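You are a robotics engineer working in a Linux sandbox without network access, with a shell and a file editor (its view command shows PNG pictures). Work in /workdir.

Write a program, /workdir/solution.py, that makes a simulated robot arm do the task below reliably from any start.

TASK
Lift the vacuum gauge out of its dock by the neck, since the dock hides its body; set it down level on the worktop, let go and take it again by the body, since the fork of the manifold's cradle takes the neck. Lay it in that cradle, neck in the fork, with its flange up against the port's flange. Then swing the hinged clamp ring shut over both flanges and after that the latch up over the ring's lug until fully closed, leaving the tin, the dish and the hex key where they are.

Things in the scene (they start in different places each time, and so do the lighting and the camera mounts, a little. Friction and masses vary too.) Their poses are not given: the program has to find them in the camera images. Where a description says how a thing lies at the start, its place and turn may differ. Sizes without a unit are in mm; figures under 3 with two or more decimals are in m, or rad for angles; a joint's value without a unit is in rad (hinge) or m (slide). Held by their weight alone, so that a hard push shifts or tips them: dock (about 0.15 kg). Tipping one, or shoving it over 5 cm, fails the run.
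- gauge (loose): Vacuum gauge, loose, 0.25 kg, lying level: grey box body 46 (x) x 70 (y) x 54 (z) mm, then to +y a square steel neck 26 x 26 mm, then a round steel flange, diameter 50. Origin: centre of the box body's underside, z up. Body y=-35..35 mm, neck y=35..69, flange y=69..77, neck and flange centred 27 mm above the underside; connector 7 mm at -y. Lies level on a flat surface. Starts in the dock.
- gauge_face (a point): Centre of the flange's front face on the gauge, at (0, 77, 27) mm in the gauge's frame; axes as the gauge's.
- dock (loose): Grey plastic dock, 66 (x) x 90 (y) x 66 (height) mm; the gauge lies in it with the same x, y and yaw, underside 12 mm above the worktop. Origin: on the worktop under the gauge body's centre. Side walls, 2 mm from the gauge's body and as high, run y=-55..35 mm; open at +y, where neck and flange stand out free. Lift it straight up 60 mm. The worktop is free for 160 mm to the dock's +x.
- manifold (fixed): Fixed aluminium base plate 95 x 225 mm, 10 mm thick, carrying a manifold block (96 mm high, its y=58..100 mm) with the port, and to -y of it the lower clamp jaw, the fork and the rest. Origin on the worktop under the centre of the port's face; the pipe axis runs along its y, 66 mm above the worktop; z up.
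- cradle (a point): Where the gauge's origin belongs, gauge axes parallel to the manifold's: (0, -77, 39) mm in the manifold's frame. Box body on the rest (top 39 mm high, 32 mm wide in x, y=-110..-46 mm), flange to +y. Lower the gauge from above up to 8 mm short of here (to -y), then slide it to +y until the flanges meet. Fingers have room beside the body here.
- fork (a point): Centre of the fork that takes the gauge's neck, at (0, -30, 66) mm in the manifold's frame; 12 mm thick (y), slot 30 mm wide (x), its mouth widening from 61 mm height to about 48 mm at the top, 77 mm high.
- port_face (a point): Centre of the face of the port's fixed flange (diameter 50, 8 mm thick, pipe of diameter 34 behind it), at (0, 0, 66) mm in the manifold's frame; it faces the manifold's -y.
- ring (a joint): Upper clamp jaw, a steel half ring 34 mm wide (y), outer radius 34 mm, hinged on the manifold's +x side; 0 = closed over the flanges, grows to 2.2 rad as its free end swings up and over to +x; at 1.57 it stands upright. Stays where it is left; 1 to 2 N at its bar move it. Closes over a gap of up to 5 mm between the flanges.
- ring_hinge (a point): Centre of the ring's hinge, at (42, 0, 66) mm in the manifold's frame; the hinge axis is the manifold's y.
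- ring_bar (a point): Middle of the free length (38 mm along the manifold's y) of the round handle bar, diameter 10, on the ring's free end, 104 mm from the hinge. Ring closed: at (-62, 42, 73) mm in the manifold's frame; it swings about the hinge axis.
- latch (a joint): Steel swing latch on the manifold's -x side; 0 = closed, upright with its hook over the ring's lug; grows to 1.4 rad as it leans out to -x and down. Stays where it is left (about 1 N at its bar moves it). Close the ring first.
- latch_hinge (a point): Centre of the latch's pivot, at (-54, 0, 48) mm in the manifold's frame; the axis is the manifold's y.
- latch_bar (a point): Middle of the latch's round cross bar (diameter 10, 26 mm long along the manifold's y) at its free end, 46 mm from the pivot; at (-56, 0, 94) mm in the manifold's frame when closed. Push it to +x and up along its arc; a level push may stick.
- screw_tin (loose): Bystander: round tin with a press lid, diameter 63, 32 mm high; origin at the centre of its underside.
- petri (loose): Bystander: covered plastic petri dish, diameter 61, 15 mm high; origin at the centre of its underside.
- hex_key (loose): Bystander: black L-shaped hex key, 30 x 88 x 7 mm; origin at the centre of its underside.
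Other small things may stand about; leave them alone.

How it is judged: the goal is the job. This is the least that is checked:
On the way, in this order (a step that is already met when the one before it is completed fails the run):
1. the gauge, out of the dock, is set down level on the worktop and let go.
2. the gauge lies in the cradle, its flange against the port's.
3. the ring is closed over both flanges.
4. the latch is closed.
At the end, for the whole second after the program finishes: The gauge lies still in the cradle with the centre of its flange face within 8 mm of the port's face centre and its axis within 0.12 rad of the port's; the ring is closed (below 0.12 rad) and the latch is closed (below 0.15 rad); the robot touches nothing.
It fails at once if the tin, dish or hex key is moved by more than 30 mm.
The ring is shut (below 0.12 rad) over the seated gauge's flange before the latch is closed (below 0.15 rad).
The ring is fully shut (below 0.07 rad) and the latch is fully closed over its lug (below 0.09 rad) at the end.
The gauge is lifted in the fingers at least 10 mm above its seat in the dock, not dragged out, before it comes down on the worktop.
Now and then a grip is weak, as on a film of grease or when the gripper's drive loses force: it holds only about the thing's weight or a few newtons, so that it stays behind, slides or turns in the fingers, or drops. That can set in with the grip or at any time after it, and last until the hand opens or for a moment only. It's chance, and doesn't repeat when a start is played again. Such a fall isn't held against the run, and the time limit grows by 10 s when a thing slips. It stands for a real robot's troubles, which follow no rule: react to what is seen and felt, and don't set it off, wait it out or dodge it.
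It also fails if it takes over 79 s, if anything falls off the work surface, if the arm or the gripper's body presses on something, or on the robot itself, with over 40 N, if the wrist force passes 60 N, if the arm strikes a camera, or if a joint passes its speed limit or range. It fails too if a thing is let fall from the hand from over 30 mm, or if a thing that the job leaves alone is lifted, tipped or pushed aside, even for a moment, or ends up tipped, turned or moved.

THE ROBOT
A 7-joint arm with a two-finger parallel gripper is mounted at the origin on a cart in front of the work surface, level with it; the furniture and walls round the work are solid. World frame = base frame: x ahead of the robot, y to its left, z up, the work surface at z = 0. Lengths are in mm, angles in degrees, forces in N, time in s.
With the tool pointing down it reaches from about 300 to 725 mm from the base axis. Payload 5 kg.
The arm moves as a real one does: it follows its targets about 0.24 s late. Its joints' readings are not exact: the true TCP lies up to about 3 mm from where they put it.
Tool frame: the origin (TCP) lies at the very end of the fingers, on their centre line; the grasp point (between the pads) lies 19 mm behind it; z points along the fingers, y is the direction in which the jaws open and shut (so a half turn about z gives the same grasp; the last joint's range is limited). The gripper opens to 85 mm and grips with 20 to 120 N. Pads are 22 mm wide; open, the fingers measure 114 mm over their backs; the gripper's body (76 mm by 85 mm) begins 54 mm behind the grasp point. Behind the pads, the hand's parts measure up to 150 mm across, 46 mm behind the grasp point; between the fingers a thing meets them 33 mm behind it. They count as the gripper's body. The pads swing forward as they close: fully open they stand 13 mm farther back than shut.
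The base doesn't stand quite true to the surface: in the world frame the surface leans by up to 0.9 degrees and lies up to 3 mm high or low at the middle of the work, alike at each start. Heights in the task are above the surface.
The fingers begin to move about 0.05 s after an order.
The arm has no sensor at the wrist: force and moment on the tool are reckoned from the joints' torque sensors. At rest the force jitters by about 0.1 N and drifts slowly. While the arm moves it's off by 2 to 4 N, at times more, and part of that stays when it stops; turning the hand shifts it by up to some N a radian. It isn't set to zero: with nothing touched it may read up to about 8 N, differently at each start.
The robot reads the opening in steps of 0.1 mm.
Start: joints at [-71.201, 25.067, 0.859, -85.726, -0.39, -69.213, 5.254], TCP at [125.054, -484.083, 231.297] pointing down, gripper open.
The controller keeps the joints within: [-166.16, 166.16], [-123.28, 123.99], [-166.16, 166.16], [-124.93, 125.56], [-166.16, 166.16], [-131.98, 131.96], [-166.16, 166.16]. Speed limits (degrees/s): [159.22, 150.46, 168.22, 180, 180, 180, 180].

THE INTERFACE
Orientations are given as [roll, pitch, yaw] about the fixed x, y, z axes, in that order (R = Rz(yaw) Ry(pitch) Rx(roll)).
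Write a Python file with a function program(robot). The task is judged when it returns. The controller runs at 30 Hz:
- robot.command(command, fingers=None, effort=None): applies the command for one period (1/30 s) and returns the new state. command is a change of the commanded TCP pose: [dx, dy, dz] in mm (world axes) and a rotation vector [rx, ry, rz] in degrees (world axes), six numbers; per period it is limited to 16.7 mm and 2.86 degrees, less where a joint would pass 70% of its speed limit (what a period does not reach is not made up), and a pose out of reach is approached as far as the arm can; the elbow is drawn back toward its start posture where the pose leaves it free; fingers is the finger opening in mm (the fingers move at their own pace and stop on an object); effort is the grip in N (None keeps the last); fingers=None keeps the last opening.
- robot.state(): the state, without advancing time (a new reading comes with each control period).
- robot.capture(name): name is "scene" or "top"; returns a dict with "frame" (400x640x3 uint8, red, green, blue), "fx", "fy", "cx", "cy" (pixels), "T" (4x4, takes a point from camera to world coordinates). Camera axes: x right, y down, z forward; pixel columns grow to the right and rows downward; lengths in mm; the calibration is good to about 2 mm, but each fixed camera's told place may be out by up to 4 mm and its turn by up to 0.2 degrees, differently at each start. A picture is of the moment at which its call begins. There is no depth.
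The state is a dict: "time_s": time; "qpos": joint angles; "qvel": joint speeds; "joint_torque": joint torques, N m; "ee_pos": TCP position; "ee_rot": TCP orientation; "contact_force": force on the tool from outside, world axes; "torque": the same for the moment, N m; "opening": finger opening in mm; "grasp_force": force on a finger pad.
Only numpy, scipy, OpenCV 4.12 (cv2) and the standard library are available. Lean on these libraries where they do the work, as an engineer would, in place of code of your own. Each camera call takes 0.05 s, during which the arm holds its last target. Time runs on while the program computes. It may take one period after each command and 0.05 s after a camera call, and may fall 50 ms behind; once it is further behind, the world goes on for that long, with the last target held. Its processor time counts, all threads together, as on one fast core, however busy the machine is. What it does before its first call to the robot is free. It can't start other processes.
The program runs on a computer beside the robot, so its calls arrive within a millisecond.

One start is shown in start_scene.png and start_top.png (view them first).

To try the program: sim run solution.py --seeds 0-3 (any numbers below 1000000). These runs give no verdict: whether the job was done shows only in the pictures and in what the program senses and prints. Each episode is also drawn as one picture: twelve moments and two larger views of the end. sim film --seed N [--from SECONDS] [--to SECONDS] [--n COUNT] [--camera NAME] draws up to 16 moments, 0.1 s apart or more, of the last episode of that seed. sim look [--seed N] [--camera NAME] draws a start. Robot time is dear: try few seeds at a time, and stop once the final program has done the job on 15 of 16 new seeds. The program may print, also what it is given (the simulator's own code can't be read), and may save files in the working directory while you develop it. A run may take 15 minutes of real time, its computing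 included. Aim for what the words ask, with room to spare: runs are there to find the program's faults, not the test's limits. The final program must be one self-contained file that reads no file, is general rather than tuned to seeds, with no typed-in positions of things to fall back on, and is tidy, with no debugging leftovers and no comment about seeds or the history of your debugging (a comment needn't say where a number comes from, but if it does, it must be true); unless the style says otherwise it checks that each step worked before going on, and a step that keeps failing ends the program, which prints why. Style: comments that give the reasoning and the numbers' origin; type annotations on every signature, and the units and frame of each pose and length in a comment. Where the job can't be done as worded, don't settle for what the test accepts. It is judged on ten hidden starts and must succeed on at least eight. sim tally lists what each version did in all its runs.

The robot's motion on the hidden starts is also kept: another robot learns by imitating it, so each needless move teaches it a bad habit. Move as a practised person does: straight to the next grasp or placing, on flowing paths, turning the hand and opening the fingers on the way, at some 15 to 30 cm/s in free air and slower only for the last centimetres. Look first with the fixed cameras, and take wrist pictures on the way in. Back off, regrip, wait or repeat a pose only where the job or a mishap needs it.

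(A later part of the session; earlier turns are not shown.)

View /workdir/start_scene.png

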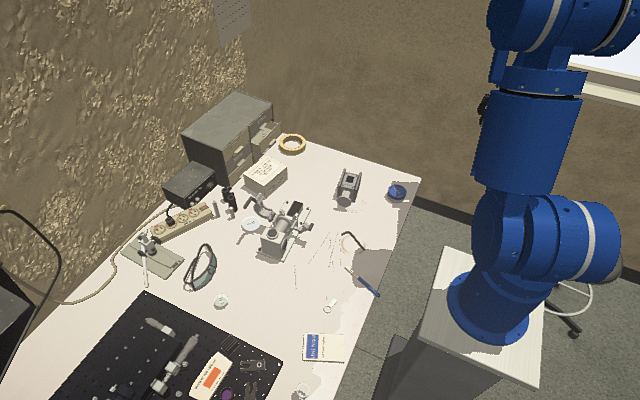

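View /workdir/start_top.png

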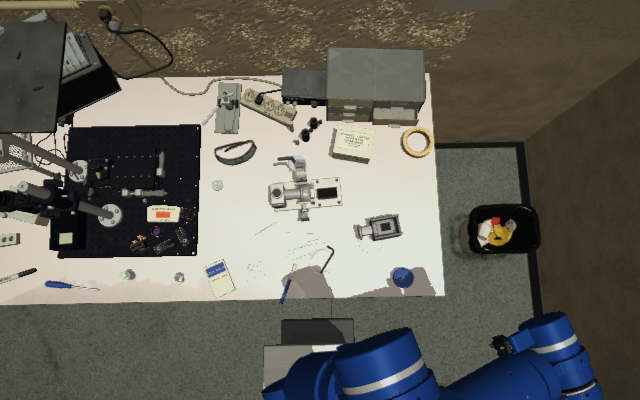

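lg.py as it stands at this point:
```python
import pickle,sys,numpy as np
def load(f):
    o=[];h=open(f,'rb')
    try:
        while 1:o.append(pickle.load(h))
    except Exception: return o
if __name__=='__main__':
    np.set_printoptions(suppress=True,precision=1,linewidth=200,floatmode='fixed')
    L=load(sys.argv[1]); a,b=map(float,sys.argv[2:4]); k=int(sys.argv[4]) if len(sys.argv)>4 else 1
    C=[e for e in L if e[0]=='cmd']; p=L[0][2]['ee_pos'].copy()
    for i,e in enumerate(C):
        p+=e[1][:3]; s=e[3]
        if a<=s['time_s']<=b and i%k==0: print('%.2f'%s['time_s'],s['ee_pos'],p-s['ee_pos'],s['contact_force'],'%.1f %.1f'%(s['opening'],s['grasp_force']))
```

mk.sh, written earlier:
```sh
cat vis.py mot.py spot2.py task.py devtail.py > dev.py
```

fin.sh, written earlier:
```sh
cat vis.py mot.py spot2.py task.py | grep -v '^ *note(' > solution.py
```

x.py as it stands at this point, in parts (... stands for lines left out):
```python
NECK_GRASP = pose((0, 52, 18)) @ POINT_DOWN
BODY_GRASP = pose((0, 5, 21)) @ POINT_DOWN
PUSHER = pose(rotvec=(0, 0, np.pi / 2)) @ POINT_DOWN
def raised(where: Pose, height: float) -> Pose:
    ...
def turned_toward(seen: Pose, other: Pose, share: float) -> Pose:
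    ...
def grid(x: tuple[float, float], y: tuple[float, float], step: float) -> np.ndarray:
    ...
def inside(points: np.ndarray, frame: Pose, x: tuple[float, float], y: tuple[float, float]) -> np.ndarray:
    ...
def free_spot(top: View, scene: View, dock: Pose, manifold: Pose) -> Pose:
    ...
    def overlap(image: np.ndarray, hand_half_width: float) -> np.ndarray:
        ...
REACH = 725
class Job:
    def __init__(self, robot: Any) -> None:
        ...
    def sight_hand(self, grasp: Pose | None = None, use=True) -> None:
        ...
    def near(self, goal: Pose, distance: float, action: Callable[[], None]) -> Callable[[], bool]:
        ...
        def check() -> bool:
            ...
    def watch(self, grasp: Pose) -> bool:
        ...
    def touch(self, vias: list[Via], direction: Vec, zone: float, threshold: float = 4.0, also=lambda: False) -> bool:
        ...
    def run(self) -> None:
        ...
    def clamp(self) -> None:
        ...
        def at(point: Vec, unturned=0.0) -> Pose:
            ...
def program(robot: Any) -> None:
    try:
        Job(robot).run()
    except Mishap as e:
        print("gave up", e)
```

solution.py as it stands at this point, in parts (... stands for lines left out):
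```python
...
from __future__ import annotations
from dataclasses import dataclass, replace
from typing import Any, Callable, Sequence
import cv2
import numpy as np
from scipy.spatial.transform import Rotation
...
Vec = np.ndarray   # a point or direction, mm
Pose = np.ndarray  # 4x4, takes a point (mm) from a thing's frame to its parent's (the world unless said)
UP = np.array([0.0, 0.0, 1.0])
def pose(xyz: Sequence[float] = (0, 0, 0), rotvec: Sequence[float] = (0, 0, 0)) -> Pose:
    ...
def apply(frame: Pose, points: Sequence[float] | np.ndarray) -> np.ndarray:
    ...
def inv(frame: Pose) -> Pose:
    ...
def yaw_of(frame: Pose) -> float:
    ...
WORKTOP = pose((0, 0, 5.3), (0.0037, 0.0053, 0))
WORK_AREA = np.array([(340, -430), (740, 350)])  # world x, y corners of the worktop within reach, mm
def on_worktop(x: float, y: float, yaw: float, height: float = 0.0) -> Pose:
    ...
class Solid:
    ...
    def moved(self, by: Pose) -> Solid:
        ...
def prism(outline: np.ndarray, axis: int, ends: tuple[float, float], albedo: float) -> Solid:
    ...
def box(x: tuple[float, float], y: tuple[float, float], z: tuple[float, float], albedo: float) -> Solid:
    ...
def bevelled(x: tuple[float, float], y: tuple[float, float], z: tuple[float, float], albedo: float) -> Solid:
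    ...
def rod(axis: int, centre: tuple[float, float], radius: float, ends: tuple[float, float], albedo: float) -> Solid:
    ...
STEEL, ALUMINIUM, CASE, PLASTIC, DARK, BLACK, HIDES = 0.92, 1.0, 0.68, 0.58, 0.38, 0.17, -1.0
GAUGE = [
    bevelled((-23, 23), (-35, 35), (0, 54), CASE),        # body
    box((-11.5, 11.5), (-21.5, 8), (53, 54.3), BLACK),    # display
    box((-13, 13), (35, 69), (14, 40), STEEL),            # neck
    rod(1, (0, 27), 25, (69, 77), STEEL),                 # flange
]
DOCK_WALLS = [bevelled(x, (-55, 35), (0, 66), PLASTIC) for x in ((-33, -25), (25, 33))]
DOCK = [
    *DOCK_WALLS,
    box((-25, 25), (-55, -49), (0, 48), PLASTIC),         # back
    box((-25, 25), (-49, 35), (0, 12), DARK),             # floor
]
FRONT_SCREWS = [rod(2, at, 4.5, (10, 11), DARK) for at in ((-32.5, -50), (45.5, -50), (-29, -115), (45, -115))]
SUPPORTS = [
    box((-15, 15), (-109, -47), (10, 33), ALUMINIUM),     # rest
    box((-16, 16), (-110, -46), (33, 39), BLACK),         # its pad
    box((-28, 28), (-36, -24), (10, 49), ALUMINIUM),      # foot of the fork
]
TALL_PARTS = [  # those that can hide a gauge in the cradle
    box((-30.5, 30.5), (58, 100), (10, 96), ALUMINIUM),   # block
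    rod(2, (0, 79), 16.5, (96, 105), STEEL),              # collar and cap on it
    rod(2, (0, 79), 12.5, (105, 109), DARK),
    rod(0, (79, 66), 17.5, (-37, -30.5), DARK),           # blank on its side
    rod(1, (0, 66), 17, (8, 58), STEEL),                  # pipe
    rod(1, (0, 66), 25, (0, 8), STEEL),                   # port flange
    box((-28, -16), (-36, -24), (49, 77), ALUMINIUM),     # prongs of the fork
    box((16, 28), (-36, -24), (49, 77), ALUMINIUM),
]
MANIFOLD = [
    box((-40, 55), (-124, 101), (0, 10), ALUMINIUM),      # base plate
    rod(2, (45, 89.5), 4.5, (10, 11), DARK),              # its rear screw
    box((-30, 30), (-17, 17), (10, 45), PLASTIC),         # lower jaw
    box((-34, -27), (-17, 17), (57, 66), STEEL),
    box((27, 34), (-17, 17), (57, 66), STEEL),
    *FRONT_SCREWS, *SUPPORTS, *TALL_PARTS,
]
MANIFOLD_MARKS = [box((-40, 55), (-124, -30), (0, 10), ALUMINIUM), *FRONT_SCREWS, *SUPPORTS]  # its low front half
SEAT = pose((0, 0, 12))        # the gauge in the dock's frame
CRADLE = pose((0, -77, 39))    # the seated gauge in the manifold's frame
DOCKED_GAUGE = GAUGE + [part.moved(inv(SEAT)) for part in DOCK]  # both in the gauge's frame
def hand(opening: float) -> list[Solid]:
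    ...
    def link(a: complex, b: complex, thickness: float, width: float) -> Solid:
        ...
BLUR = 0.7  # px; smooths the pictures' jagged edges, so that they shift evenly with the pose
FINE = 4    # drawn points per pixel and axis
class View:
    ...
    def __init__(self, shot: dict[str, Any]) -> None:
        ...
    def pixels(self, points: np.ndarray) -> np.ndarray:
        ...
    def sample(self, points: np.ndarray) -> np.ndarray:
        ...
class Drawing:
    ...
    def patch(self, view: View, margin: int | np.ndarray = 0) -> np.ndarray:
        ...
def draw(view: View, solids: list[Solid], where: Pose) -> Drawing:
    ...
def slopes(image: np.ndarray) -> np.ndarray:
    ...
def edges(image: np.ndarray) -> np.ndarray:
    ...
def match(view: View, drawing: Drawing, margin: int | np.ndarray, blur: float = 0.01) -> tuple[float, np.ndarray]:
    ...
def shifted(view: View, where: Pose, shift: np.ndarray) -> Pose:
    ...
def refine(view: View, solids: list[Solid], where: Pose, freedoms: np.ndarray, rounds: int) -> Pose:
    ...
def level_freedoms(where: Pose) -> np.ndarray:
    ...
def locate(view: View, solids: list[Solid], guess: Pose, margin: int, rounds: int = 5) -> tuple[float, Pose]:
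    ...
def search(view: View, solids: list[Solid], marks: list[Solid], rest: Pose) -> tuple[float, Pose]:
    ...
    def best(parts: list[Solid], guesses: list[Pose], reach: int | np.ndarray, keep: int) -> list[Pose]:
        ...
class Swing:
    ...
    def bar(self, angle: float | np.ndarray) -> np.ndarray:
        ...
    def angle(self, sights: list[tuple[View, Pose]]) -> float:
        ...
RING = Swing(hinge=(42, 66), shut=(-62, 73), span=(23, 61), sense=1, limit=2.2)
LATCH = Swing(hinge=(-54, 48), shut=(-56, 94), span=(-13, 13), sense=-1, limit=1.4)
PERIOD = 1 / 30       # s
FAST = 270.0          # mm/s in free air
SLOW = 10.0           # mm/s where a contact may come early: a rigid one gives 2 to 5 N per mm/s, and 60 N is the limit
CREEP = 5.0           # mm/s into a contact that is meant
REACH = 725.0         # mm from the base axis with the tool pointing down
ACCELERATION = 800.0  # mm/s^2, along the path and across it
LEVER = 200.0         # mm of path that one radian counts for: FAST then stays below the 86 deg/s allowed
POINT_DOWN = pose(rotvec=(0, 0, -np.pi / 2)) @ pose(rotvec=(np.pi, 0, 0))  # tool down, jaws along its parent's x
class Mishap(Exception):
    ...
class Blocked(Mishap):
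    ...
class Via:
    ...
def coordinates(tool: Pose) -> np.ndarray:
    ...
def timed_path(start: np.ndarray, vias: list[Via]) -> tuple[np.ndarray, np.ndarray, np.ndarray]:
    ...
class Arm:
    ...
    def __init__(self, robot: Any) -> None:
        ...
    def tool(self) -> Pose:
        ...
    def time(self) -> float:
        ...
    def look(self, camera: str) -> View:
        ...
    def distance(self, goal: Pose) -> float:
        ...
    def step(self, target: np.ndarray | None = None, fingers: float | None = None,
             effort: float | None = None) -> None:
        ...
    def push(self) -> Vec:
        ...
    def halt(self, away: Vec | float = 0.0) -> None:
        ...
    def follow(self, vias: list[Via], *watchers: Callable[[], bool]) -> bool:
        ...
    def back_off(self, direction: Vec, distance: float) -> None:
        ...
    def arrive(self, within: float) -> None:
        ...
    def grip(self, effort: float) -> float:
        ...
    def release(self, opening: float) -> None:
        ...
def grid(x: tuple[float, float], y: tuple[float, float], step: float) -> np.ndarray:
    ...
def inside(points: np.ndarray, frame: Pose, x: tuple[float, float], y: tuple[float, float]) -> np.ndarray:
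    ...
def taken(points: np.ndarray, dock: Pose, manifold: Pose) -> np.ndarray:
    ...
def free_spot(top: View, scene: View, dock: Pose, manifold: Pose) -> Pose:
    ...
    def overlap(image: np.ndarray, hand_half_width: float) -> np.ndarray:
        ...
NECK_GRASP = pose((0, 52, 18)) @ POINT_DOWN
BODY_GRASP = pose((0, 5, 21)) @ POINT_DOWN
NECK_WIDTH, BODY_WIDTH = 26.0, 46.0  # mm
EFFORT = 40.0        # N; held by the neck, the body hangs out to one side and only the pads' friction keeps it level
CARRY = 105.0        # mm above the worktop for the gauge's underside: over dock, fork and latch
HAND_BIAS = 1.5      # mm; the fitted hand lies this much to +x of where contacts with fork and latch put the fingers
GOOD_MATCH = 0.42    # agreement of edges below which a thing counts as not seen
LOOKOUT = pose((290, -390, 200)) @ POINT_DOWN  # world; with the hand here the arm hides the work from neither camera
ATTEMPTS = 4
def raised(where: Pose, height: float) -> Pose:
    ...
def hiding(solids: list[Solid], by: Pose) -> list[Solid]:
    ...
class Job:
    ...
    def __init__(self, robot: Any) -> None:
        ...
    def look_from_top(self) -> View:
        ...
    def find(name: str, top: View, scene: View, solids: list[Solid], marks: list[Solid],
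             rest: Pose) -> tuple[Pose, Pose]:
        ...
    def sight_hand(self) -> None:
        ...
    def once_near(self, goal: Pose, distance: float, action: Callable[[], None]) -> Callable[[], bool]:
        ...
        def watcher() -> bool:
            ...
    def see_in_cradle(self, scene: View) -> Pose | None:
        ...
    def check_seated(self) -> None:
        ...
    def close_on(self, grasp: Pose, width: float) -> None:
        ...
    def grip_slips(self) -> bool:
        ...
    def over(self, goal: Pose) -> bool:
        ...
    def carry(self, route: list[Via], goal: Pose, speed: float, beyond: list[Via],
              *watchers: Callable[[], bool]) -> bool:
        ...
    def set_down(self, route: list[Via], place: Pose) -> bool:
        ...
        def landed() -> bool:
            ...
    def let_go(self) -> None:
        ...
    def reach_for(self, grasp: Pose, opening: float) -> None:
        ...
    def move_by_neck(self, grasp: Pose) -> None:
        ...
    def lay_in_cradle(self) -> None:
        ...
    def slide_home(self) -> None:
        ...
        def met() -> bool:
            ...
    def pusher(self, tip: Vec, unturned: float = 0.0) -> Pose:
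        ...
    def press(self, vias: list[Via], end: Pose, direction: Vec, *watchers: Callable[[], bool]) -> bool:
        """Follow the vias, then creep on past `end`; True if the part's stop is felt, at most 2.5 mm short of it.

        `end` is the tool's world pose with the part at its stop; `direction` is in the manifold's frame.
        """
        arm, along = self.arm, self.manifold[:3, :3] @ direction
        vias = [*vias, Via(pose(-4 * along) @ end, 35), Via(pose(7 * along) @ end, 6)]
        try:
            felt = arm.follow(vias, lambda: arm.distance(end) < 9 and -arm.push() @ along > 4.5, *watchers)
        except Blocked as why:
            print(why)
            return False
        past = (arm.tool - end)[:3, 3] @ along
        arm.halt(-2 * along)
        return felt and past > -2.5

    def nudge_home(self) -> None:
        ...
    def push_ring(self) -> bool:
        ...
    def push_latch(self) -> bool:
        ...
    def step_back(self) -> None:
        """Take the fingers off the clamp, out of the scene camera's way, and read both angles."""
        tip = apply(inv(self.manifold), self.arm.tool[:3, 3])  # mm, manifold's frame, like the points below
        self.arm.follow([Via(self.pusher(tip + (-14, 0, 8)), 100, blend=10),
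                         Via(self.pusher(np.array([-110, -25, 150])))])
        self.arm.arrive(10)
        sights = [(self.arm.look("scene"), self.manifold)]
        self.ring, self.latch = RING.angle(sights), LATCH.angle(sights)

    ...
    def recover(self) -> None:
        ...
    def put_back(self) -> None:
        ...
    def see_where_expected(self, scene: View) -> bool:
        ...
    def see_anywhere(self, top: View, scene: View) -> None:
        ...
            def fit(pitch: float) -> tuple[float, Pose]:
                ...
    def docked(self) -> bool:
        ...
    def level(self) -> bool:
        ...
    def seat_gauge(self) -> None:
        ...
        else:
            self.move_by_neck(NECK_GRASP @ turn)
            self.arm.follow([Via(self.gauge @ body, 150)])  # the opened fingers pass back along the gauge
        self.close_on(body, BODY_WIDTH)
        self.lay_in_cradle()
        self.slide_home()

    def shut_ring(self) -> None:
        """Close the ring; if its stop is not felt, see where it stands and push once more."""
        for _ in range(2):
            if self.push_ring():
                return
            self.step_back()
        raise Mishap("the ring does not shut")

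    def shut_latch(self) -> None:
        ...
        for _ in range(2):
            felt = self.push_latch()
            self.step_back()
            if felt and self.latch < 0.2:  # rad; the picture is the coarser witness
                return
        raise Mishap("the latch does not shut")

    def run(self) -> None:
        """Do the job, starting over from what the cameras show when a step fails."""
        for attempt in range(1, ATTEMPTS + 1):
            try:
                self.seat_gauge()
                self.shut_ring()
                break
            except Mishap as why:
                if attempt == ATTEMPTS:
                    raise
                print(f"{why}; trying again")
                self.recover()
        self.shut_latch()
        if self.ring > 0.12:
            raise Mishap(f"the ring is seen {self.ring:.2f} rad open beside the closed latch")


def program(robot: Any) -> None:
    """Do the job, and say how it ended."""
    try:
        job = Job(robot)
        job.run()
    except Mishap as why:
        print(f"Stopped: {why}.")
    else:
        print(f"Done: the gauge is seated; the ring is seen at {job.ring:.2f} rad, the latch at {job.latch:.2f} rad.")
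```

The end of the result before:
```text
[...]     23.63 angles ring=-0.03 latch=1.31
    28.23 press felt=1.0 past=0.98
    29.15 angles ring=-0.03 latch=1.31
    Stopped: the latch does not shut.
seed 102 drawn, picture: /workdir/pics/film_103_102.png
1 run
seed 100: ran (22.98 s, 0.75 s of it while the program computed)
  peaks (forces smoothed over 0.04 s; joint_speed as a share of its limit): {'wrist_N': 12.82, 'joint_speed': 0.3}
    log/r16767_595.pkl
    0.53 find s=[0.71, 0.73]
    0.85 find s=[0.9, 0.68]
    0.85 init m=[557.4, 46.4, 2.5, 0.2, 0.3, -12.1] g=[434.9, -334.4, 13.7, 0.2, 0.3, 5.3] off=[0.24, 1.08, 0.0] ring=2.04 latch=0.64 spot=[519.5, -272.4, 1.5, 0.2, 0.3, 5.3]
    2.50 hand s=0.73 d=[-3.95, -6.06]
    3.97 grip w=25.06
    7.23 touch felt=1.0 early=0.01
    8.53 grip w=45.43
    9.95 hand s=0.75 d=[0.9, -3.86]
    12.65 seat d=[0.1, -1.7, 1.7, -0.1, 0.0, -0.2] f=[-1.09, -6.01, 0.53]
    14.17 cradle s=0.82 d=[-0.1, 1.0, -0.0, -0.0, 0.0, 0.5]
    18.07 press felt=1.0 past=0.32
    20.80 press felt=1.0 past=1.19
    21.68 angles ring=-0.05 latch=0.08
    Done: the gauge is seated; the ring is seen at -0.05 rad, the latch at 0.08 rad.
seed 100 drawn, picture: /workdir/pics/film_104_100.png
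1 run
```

```bash
cd /workdir; cat > zl.py <<'E'
import sys; from lg import load; from dev import *
ims=[]
for f in sys.argv[1:]:
    L=load(f); S=[e for e in L if e[0]=='cap'][-1]; m=[e for e in L if e[0]=='note' and e[2]=='init'][0][3]['m']
    v=View(S[3]); P=lambda p:v.pixels(apply(v.from_world@m,p)); u=np.round(P((-45,0,70)))
    im=cv2.resize(cv2.getRectSubPix(S[3]['frame'],(81,81),u)[...,::-1],None,fx=7,fy=7,interpolation=cv2.INTER_CUBIC)
    for a in np.arange(0,1.5,.2): cv2.circle(im,tuple(((P(LATCH.bar(a))-u+40.5)*7).astype(int)),2,(0,0,255),-1)
    ims.append(im)
cv2.imwrite('v.png',np.hstack(ims))
E
python3 zl.py log/r16738_590.pkl log/r16767_595.pkl
```

View /workdir/v.png

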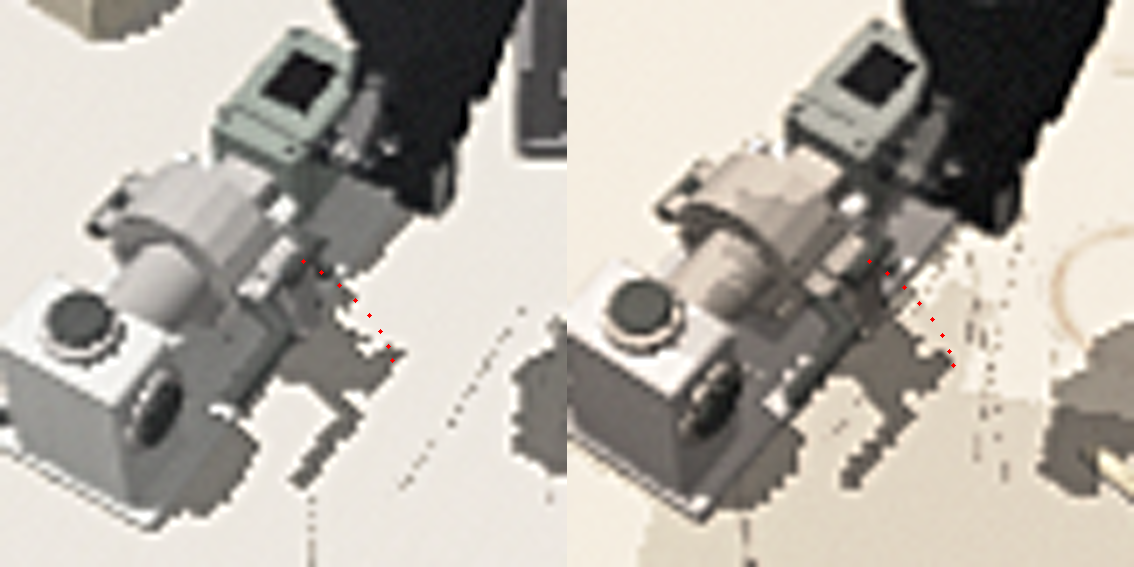

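```bash
cd /workdir; python3 - <<'E'
def sub(f,a,b):
    s=open(f).read(); assert s.count(a)==1,(f,a,s.count(a)); open(f,'w').write(s.replace(a,b))
T='task.py'
s=open(T).read()
a=s.index('    def shut_ring'); b=s.index('    def run(self)')
s=s[:a]+'''    def shut(self, name: str, push: Callable[[], bool]) -> None:
        """Push ring or latch to its stop; if that is not felt, see where the part stands and push once more.

        Touch decides, since in a single picture a bar's shadow can pass for the bar.
        """
        if push():
            return
        print(f"the {name} was not felt to shut; trying again")
        self.step_back()
        self.arm.arrive(10)
        sights = [(self.arm.look("scene"), self.manifold)]
        self.ring, self.latch = RING.angle(sights), LATCH.angle(sights)
        note("angles", ring=self.ring, latch=self.latch)
        if not push():
            self.step_back()
            raise Mishap(f"the {name} does not shut")

'''+s[b:]
open(T,'w').write(s)
sub(T,'self.shut_ring()','self.shut("ring", self.push_ring)')
sub(T,'''        self.shut_latch()
        if self.ring > 0.12:
            raise Mishap(f"the ring is seen {self.ring:.2f} rad open beside the closed latch")
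''','''        self.shut("latch", self.push_latch)
        self.step_back()
''')
sub(T,'''                         Via(self.pusher(np.array([-110, -25, 150])))])
        self.arm.arrive(10)
        sights = [(self.arm.look("scene"), self.manifold)]
        self.ring, self.latch = RING.angle(sights), LATCH.angle(sights)
        note("angles", ring=self.ring, latch=self.latch)
''','''                         Via(self.pusher(np.array([-110, -25, 150])))])
''')
sub(T,'''"""Take the fingers off the clamp, out of the scene camera's way, and read both angles."""''','''"""Take the fingers off the clamp and out of the scene camera's way."""''')
sub(T,'''        job = Job(robot)
        job.run()
''','''        Job(robot).run()
''')
sub(T,'''print(f"Done: the gauge is seated; the ring is seen at {job.ring:.2f} rad, the latch at {job.latch:.2f} rad.")''','''print("Done: the gauge was seen up against the port, and ring and latch were felt at their stops.")''')
sub(T,'''True if the part's stop is felt, at most 2.5 mm short of it.''','''True if the part's stop is felt there, to -2.5..+4 mm.''')
sub(T,'return felt and past > -2.5','return felt and -2.5 < past < 4')
E
sh fin.sh; sh mk.sh; awk 'length>120{print FILENAME": "FNR}' solution.py; python3 -m pyflakes solution.py
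python3 - <<'E'
import glob,numpy as np
from lg import load
R=[];La=[]
for f in glob.glob('log/*.pkl'):
    L=load(f); p=[e for e in L if e[0]=='note' and e[2]=='press']
    if len(p)==2 and all(e[3]['felt'] for e in p): R.append(p[0][3]['past']); La.append(p[1][3]['past'])
np.set_printoptions(precision=1,suppress=True,linewidth=200); print(np.sort(R)); print(np.sort(La))
E
```

```text
[-0.1 -0.   0.   0.1  0.1  0.1  0.1  0.1  0.1  0.1  0.1  0.1  0.1  0.2  0.2  0.2  0.2  0.2  0.2  0.2  0.3  0.3  0.3  0.3  0.3  0.3  0.3  0.3  0.4  0.4]
[-1.7 -1.  -0.9 -0.6 -0.6 -0.6 -0.6 -0.4 -0.2 -0.1 -0.1  0.   0.1  0.4  0.6  0.8  0.8  0.8  0.9  1.   1.   1.1  1.2  1.2  1.2  1.3  1.3  1.6  1.7  1.8]
```

```bash
cd /workdir; sim run solution.py --seeds 108-115 | grep -v "^ *printed\|drawn"
```

```text
seed 108: ran (22.51 s, 0.76 s of it while the program computed)
  peaks (forces smoothed over 0.04 s; joint_speed as a share of its limit): {'wrist_N': 11.75, 'joint_speed': 0.32}
    Done: the gauge was seen up against the port, and ring and latch were felt at their stops.
seed 109: ran (22.88 s, 0.77 s of it while the program computed)
  peaks (forces smoothed over 0.04 s; joint_speed as a share of its limit): {'wrist_N': 12.67, 'joint_speed': 0.32}
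    Done: the gauge was seen up against the port, and ring and latch were felt at their stops.
seed 110: ran (22.86 s, 0.68 s of it while the program computed)
  peaks (forces smoothed over 0.04 s; joint_speed as a share of its limit): {'wrist_N': 24.6, 'joint_speed': 0.32}
    Done: the gauge was seen up against the port, and ring and latch were felt at their stops.
seed 111: ran (22.97 s, 0.76 s of it while the program computed)
  peaks (forces smoothed over 0.04 s; joint_speed as a share of its limit): {'wrist_N': 14.99, 'joint_speed': 0.33}
    Done: the gauge was seen up against the port, and ring and latch were felt at their stops.
seed 112: ran (23.2 s, 0.75 s of it while the program computed)
  peaks (forces smoothed over 0.04 s; joint_speed as a share of its limit): {'wrist_N': 13.56, 'joint_speed': 0.31}
    Done: the gauge was seen up against the port, and ring and latch were felt at their stops.
seed 113: ran (22.87 s, 0.72 s of it while the program computed)
  peaks (forces smoothed over 0.04 s; joint_speed as a share of its limit): {'wrist_N': 11.15, 'joint_speed': 0.31}
    Done: the gauge was seen up against the port, and ring and latch were felt at their stops.
seed 114: ran (23.24 s, 0.76 s of it while the program computed)
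  peaks (forces smoothed over 0.04 s; joint_speed as a share of its limit): {'wrist_N': 9.71, 'joint_speed': 0.33}
    Done: the gauge was seen up against the port, and ring and latch were felt at their stops.
seed 115: ran (23.25 s, 0.77 s of it while the program computed)
  peaks (forces smoothed over 0.04 s; joint_speed as a share of its limit): {'wrist_N': 19.52, 'joint_speed': 0.32}
    Done: the gauge was seen up against the port, and ring and latch were felt at their stops.
8 run
```

```bash
cd /workdir; sim run solution.py --seeds 116-123 | grep -v "^ *printed\|drawn"; sim tally | tail -6; ls -t pics | head -17
```

```text
seed 116: ran (24.43 s, 0.72 s of it while the program computed)
  peaks (forces smoothed over 0.04 s; joint_speed as a share of its limit): {'wrist_N': 11.81, 'joint_speed': 0.32}
    Done: the gauge was seen up against the port, and ring and latch were felt at their stops.
seed 117: ran (23.08 s, 0.7 s of it while the program computed)
  peaks (forces smoothed over 0.04 s; joint_speed as a share of its limit): {'wrist_N': 12.58, 'joint_speed': 0.32}
    Done: the gauge was seen up against the port, and ring and latch were felt at their stops.
seed 118: ran (22.84 s, 0.72 s of it while the program computed)
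  peaks (forces smoothed over 0.04 s; joint_speed as a share of its limit): {'wrist_N': 12.66, 'joint_speed': 0.32}
    Done: the gauge was seen up against the port, and ring and latch were felt at their stops.
seed 119: ran (23.57 s, 0.72 s of it while the program computed)
  peaks (forces smoothed over 0.04 s; joint_speed as a share of its limit): {'wrist_N': 12.81, 'joint_speed': 0.33}
    Done: the gauge was seen up against the port, and ring and latch were felt at their stops.
seed 120: ran (21.89 s, 0.78 s of it while the program computed)
  peaks (forces smoothed over 0.04 s; joint_speed as a share of its limit): {'wrist_N': 10.46, 'joint_speed': 0.3}
    Done: the gauge was seen up against the port, and ring and latch were felt at their stops.
seed 121: ran (23.44 s, 0.69 s of it while the program computed)
  peaks (forces smoothed over 0.04 s; joint_speed as a share of its limit): {'wrist_N': 22.54, 'joint_speed': 0.31}
    Done: the gauge was seen up against the port, and ring and latch were felt at their stops.
seed 122: ran (22.57 s, 0.72 s of it while the program computed)
  peaks (forces smoothed over 0.04 s; joint_speed as a share of its limit): {'wrist_N': 10.17, 'joint_speed': 0.3}
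    Done: the gauge was seen up against the port, and ring and latch were felt at their stops.
seed 123: ran (22.8 s, 0.72 s of it while the program computed)
  peaks (forces smoothed over 0.04 s; joint_speed as a share of its limit): {'wrist_N': 14.26, 'joint_speed': 0.34}
    Done: the gauge was seen up against the port, and ring and latch were felt at their stops.
8 run
version 20, devi_BCD.py: 1 runs, on seeds 47; peak wrist force 32 N, highest fall 0 mm, largest shift of a thing to be left alone 0 mm
version 21, devi_A.py: 2 runs, on seeds 50-51; peak wrist force 12 N, highest fall 0 mm, largest shift of a thing to be left alone 3 mm
version 22, devi_F.py: 1 runs, on seeds 52; peak wrist force 31 N, highest fall 0 mm, largest shift of a thing to be left alone 9 mm
version 23, solution.py: 8 runs, on seeds 100-107; peak wrist force 20 N, highest fall 0 mm, largest shift of a thing to be left alone 2 mm
version 24, dev.py: 2 runs, on seeds 100,102; peak wrist force 20 N, highest fall 0 mm, largest shift of a thing to be left alone 2 mm
version 25, solution.py as it stands: 16 runs, on seeds 108-123; peak wrist force 25 N, highest fall 0 mm, largest shift of a thing to be left alone 4 mm
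film_120_123.png
film_120_122.png
film_120_121.png
film_120_120.png
film_120_119.png
film_120_118.png
film_120_117.png
film_120_116.png
film_112_115.png
film_112_114.png
film_112_113.png
film_112_112.png
film_112_111.png
film_112_110.png
film_112_109.png
film_112_108.png
film_104_100.png
```

```bash
cd /workdir; for s in $(seq 108 123); do sim film --seed $s --from 0 --to 30 --n 2 --camera top; done 2>&1 | tail -16; python3 -c "
import cv2,glob
print(cv2.imread(sorted(glob.glob('pics/part_*_123.png'))[-1]).shape)"
```

```text
picture: /workdir/pics/part_2_108.png
picture: /workdir/pics/part_3_109.png
picture: /workdir/pics/part_4_110.png
picture: /workdir/pics/part_5_111.png
picture: /workdir/pics/part_6_112.png
picture: /workdir/pics/part_7_113.png
picture: /workdir/pics/part_8_114.png
picture: /workdir/pics/part_9_115.png
picture: /workdir/pics/part_10_116.png
picture: /workdir/pics/part_11_117.png
picture: /workdir/pics/part_12_118.png
picture: /workdir/pics/part_13_119.png
picture: /workdir/pics/part_14_120.png
picture: /workdir/pics/part_15_121.png
picture: /workdir/pics/part_16_122.png
picture: /workdir/pics/part_17_123.png
(450, 1200, 3)
```

```bash
cd /workdir; python3 - <<'E'
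import cv2,glob,numpy as np
A=[];B=[]
for s in range(108,124):
    im=cv2.imread(glob.glob(f'pics/part_*_{s}.png')[0]); a,b=im[:,:600],im[:,600:]
    # overlay: start in red channel, end in green+blue
    ga,gb=[cv2.cvtColor(x,cv2.COLOR_BGR2GRAY) for x in (a,b)]
    o=np.dstack([gb,gb,ga])[130:340,150:450]; o=cv2.resize(o,None,fx=1.6,fy=1.6,interpolation=cv2.INTER_CUBIC); cv2.putText(o,str(s),(3,15),0,.6,(0,0,255),2); A.append(o)
    f=cv2.imread(glob.glob(f'pics/film_*_{s}.png')[0])[675:,600:]
    g=cv2.cvtColor(f,cv2.COLOR_BGR2HSV)
    c=cv2.resize(f[165:345,180:340],None,fx=2.8,fy=2.8,interpolation=cv2.INTER_CUBIC); cv2.putText(c,str(s),(3,15),0,.6,(0,0,255),2); B.append(c)
for n,X in(('v.png',A),('w.png',B)): cv2.imwrite(n,np.vstack([np.hstack(X[i:i+4]) for i in range(0,16,4)]))
E
```

View /workdir/v.png

View /workdir/w.png

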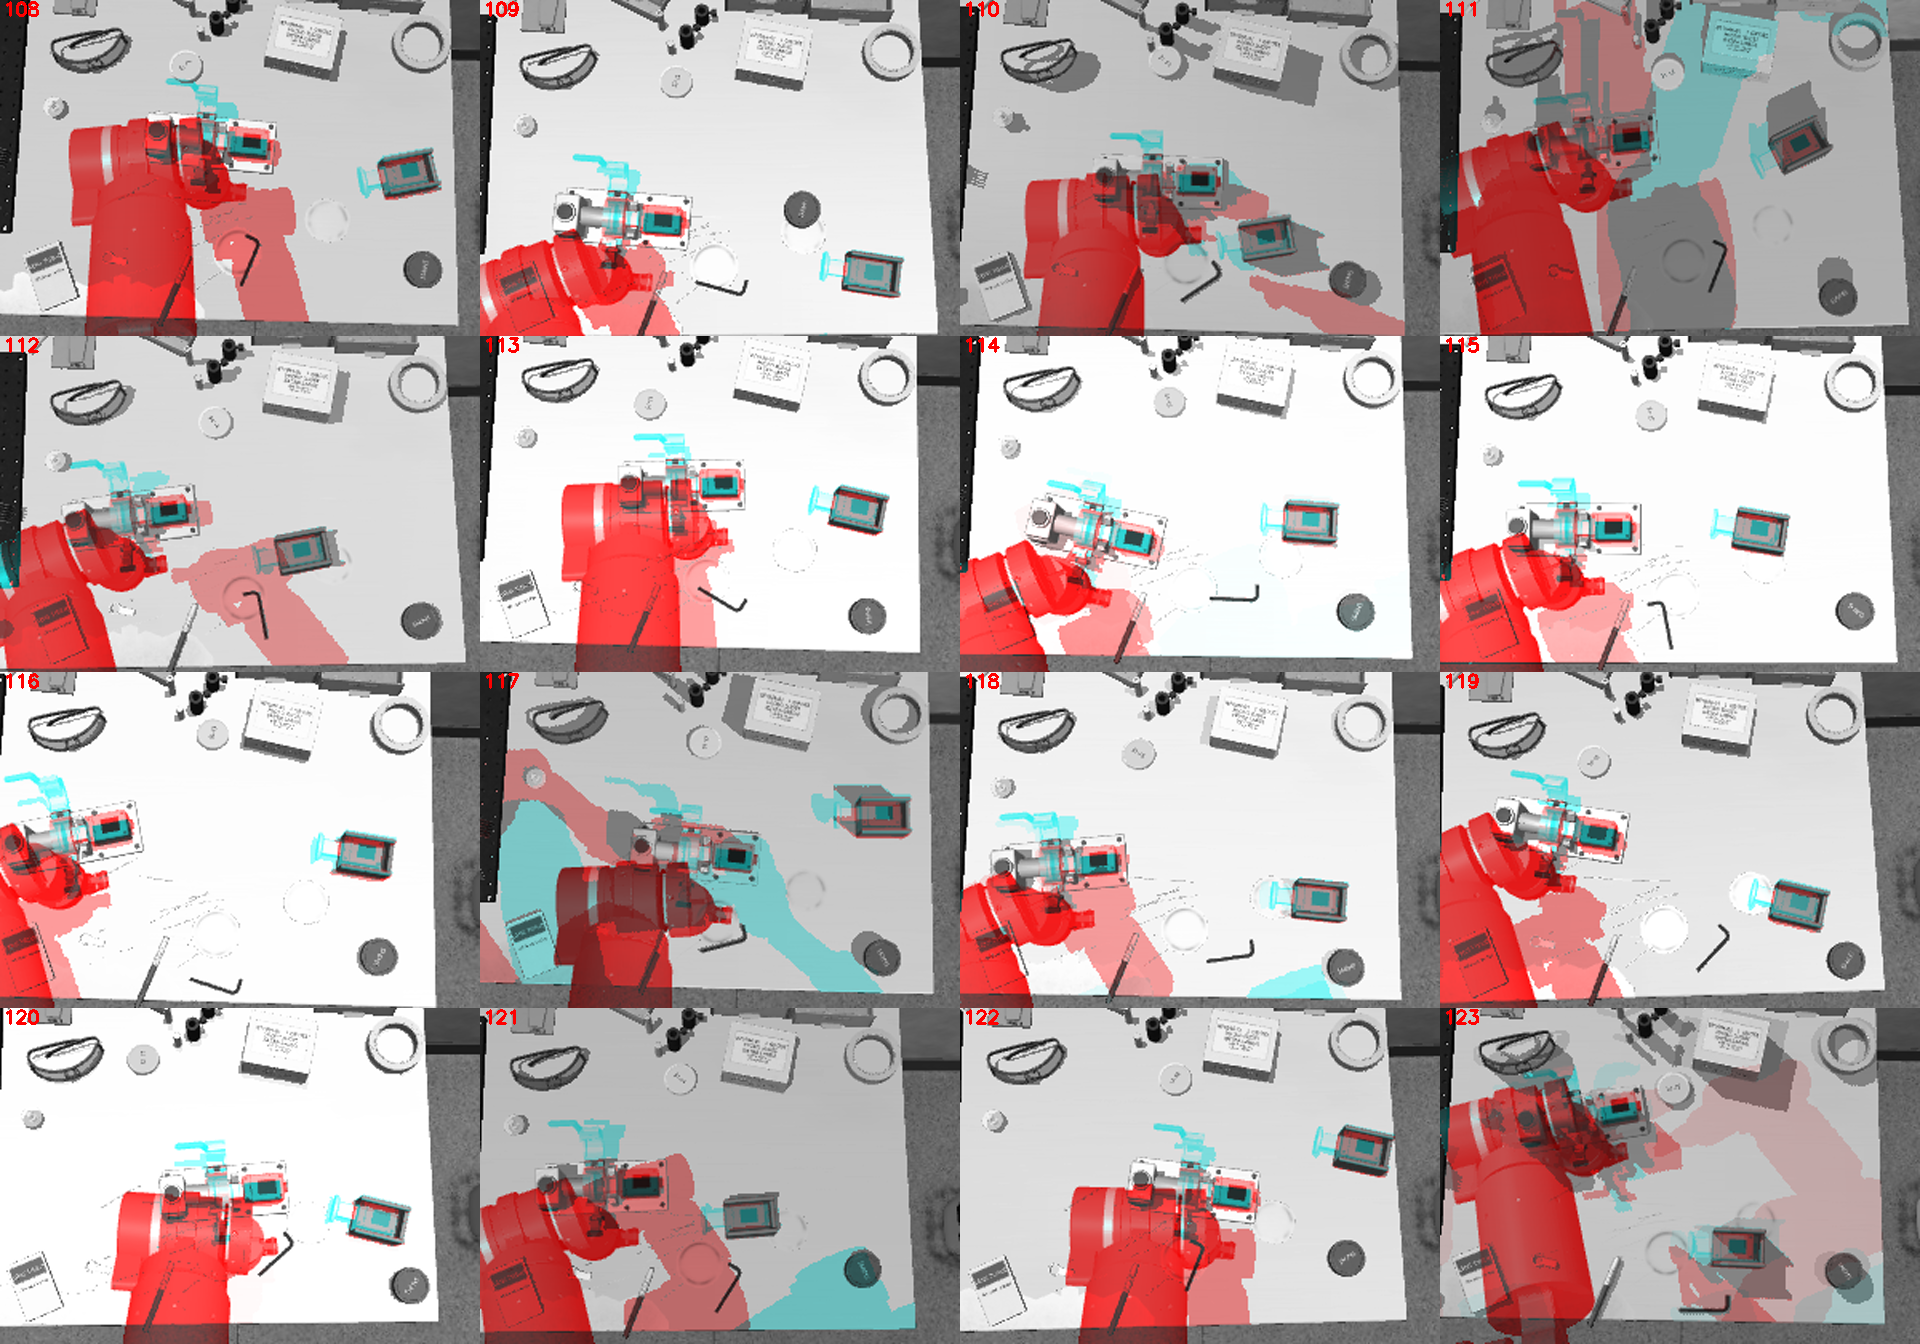

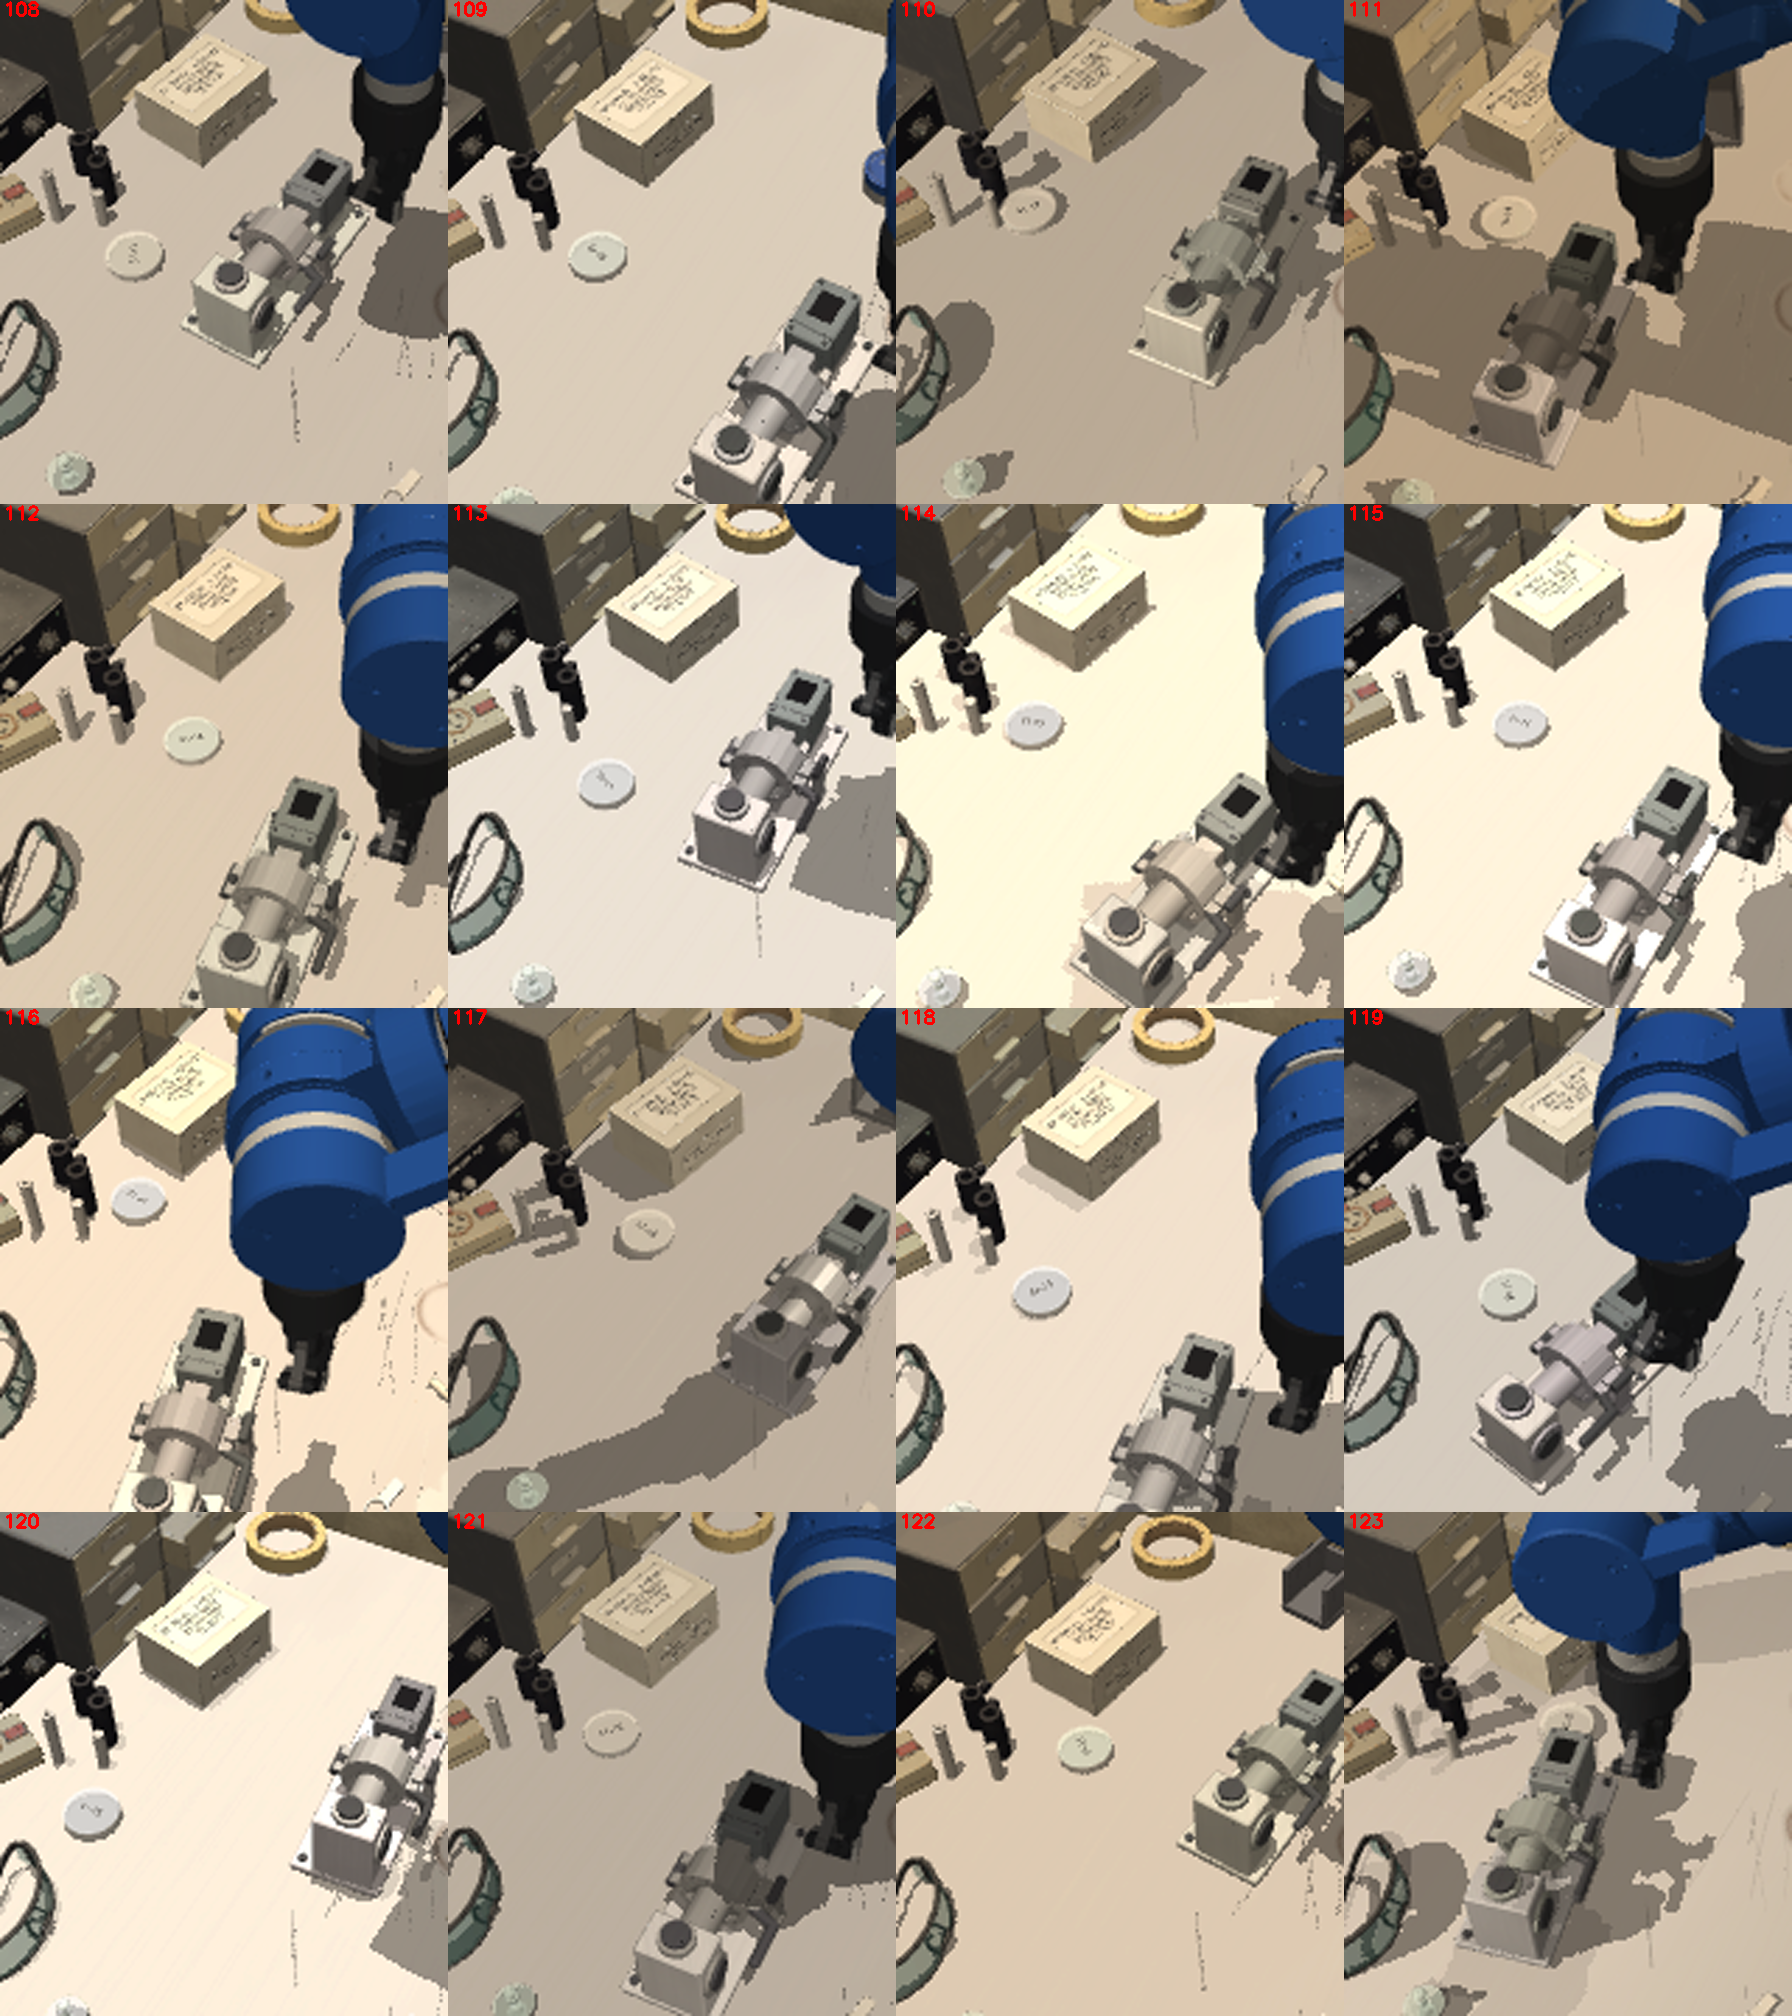

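```bash
cd /workdir; grep -n "^import\|^from\|open(\|seed\|note(" solution.py; python3 - <<'E'
import ast
t=ast.parse(open('solution.py').read())
print([f.name for f in ast.walk(t) if isinstance(f,ast.FunctionDef) and (f.returns is None or any(a.annotation is None and a.arg!='self' for a in f.args.args))])
E
wc -l solution.py; sim tally | tail -1
```

```text
11:from __future__ import annotations
13:from dataclasses import dataclass, replace
14:from typing import Any, Callable, Sequence
16:import cv2
17:import numpy as np
18:from scipy.spatial.transform import Rotation
[]
1112 solution.py
version 25, solution.py as it stands: 16 runs, on seeds 108-123; peak wrist force 25 N, highest fall 0 mm, largest shift of a thing to be left alone 4 mm
```

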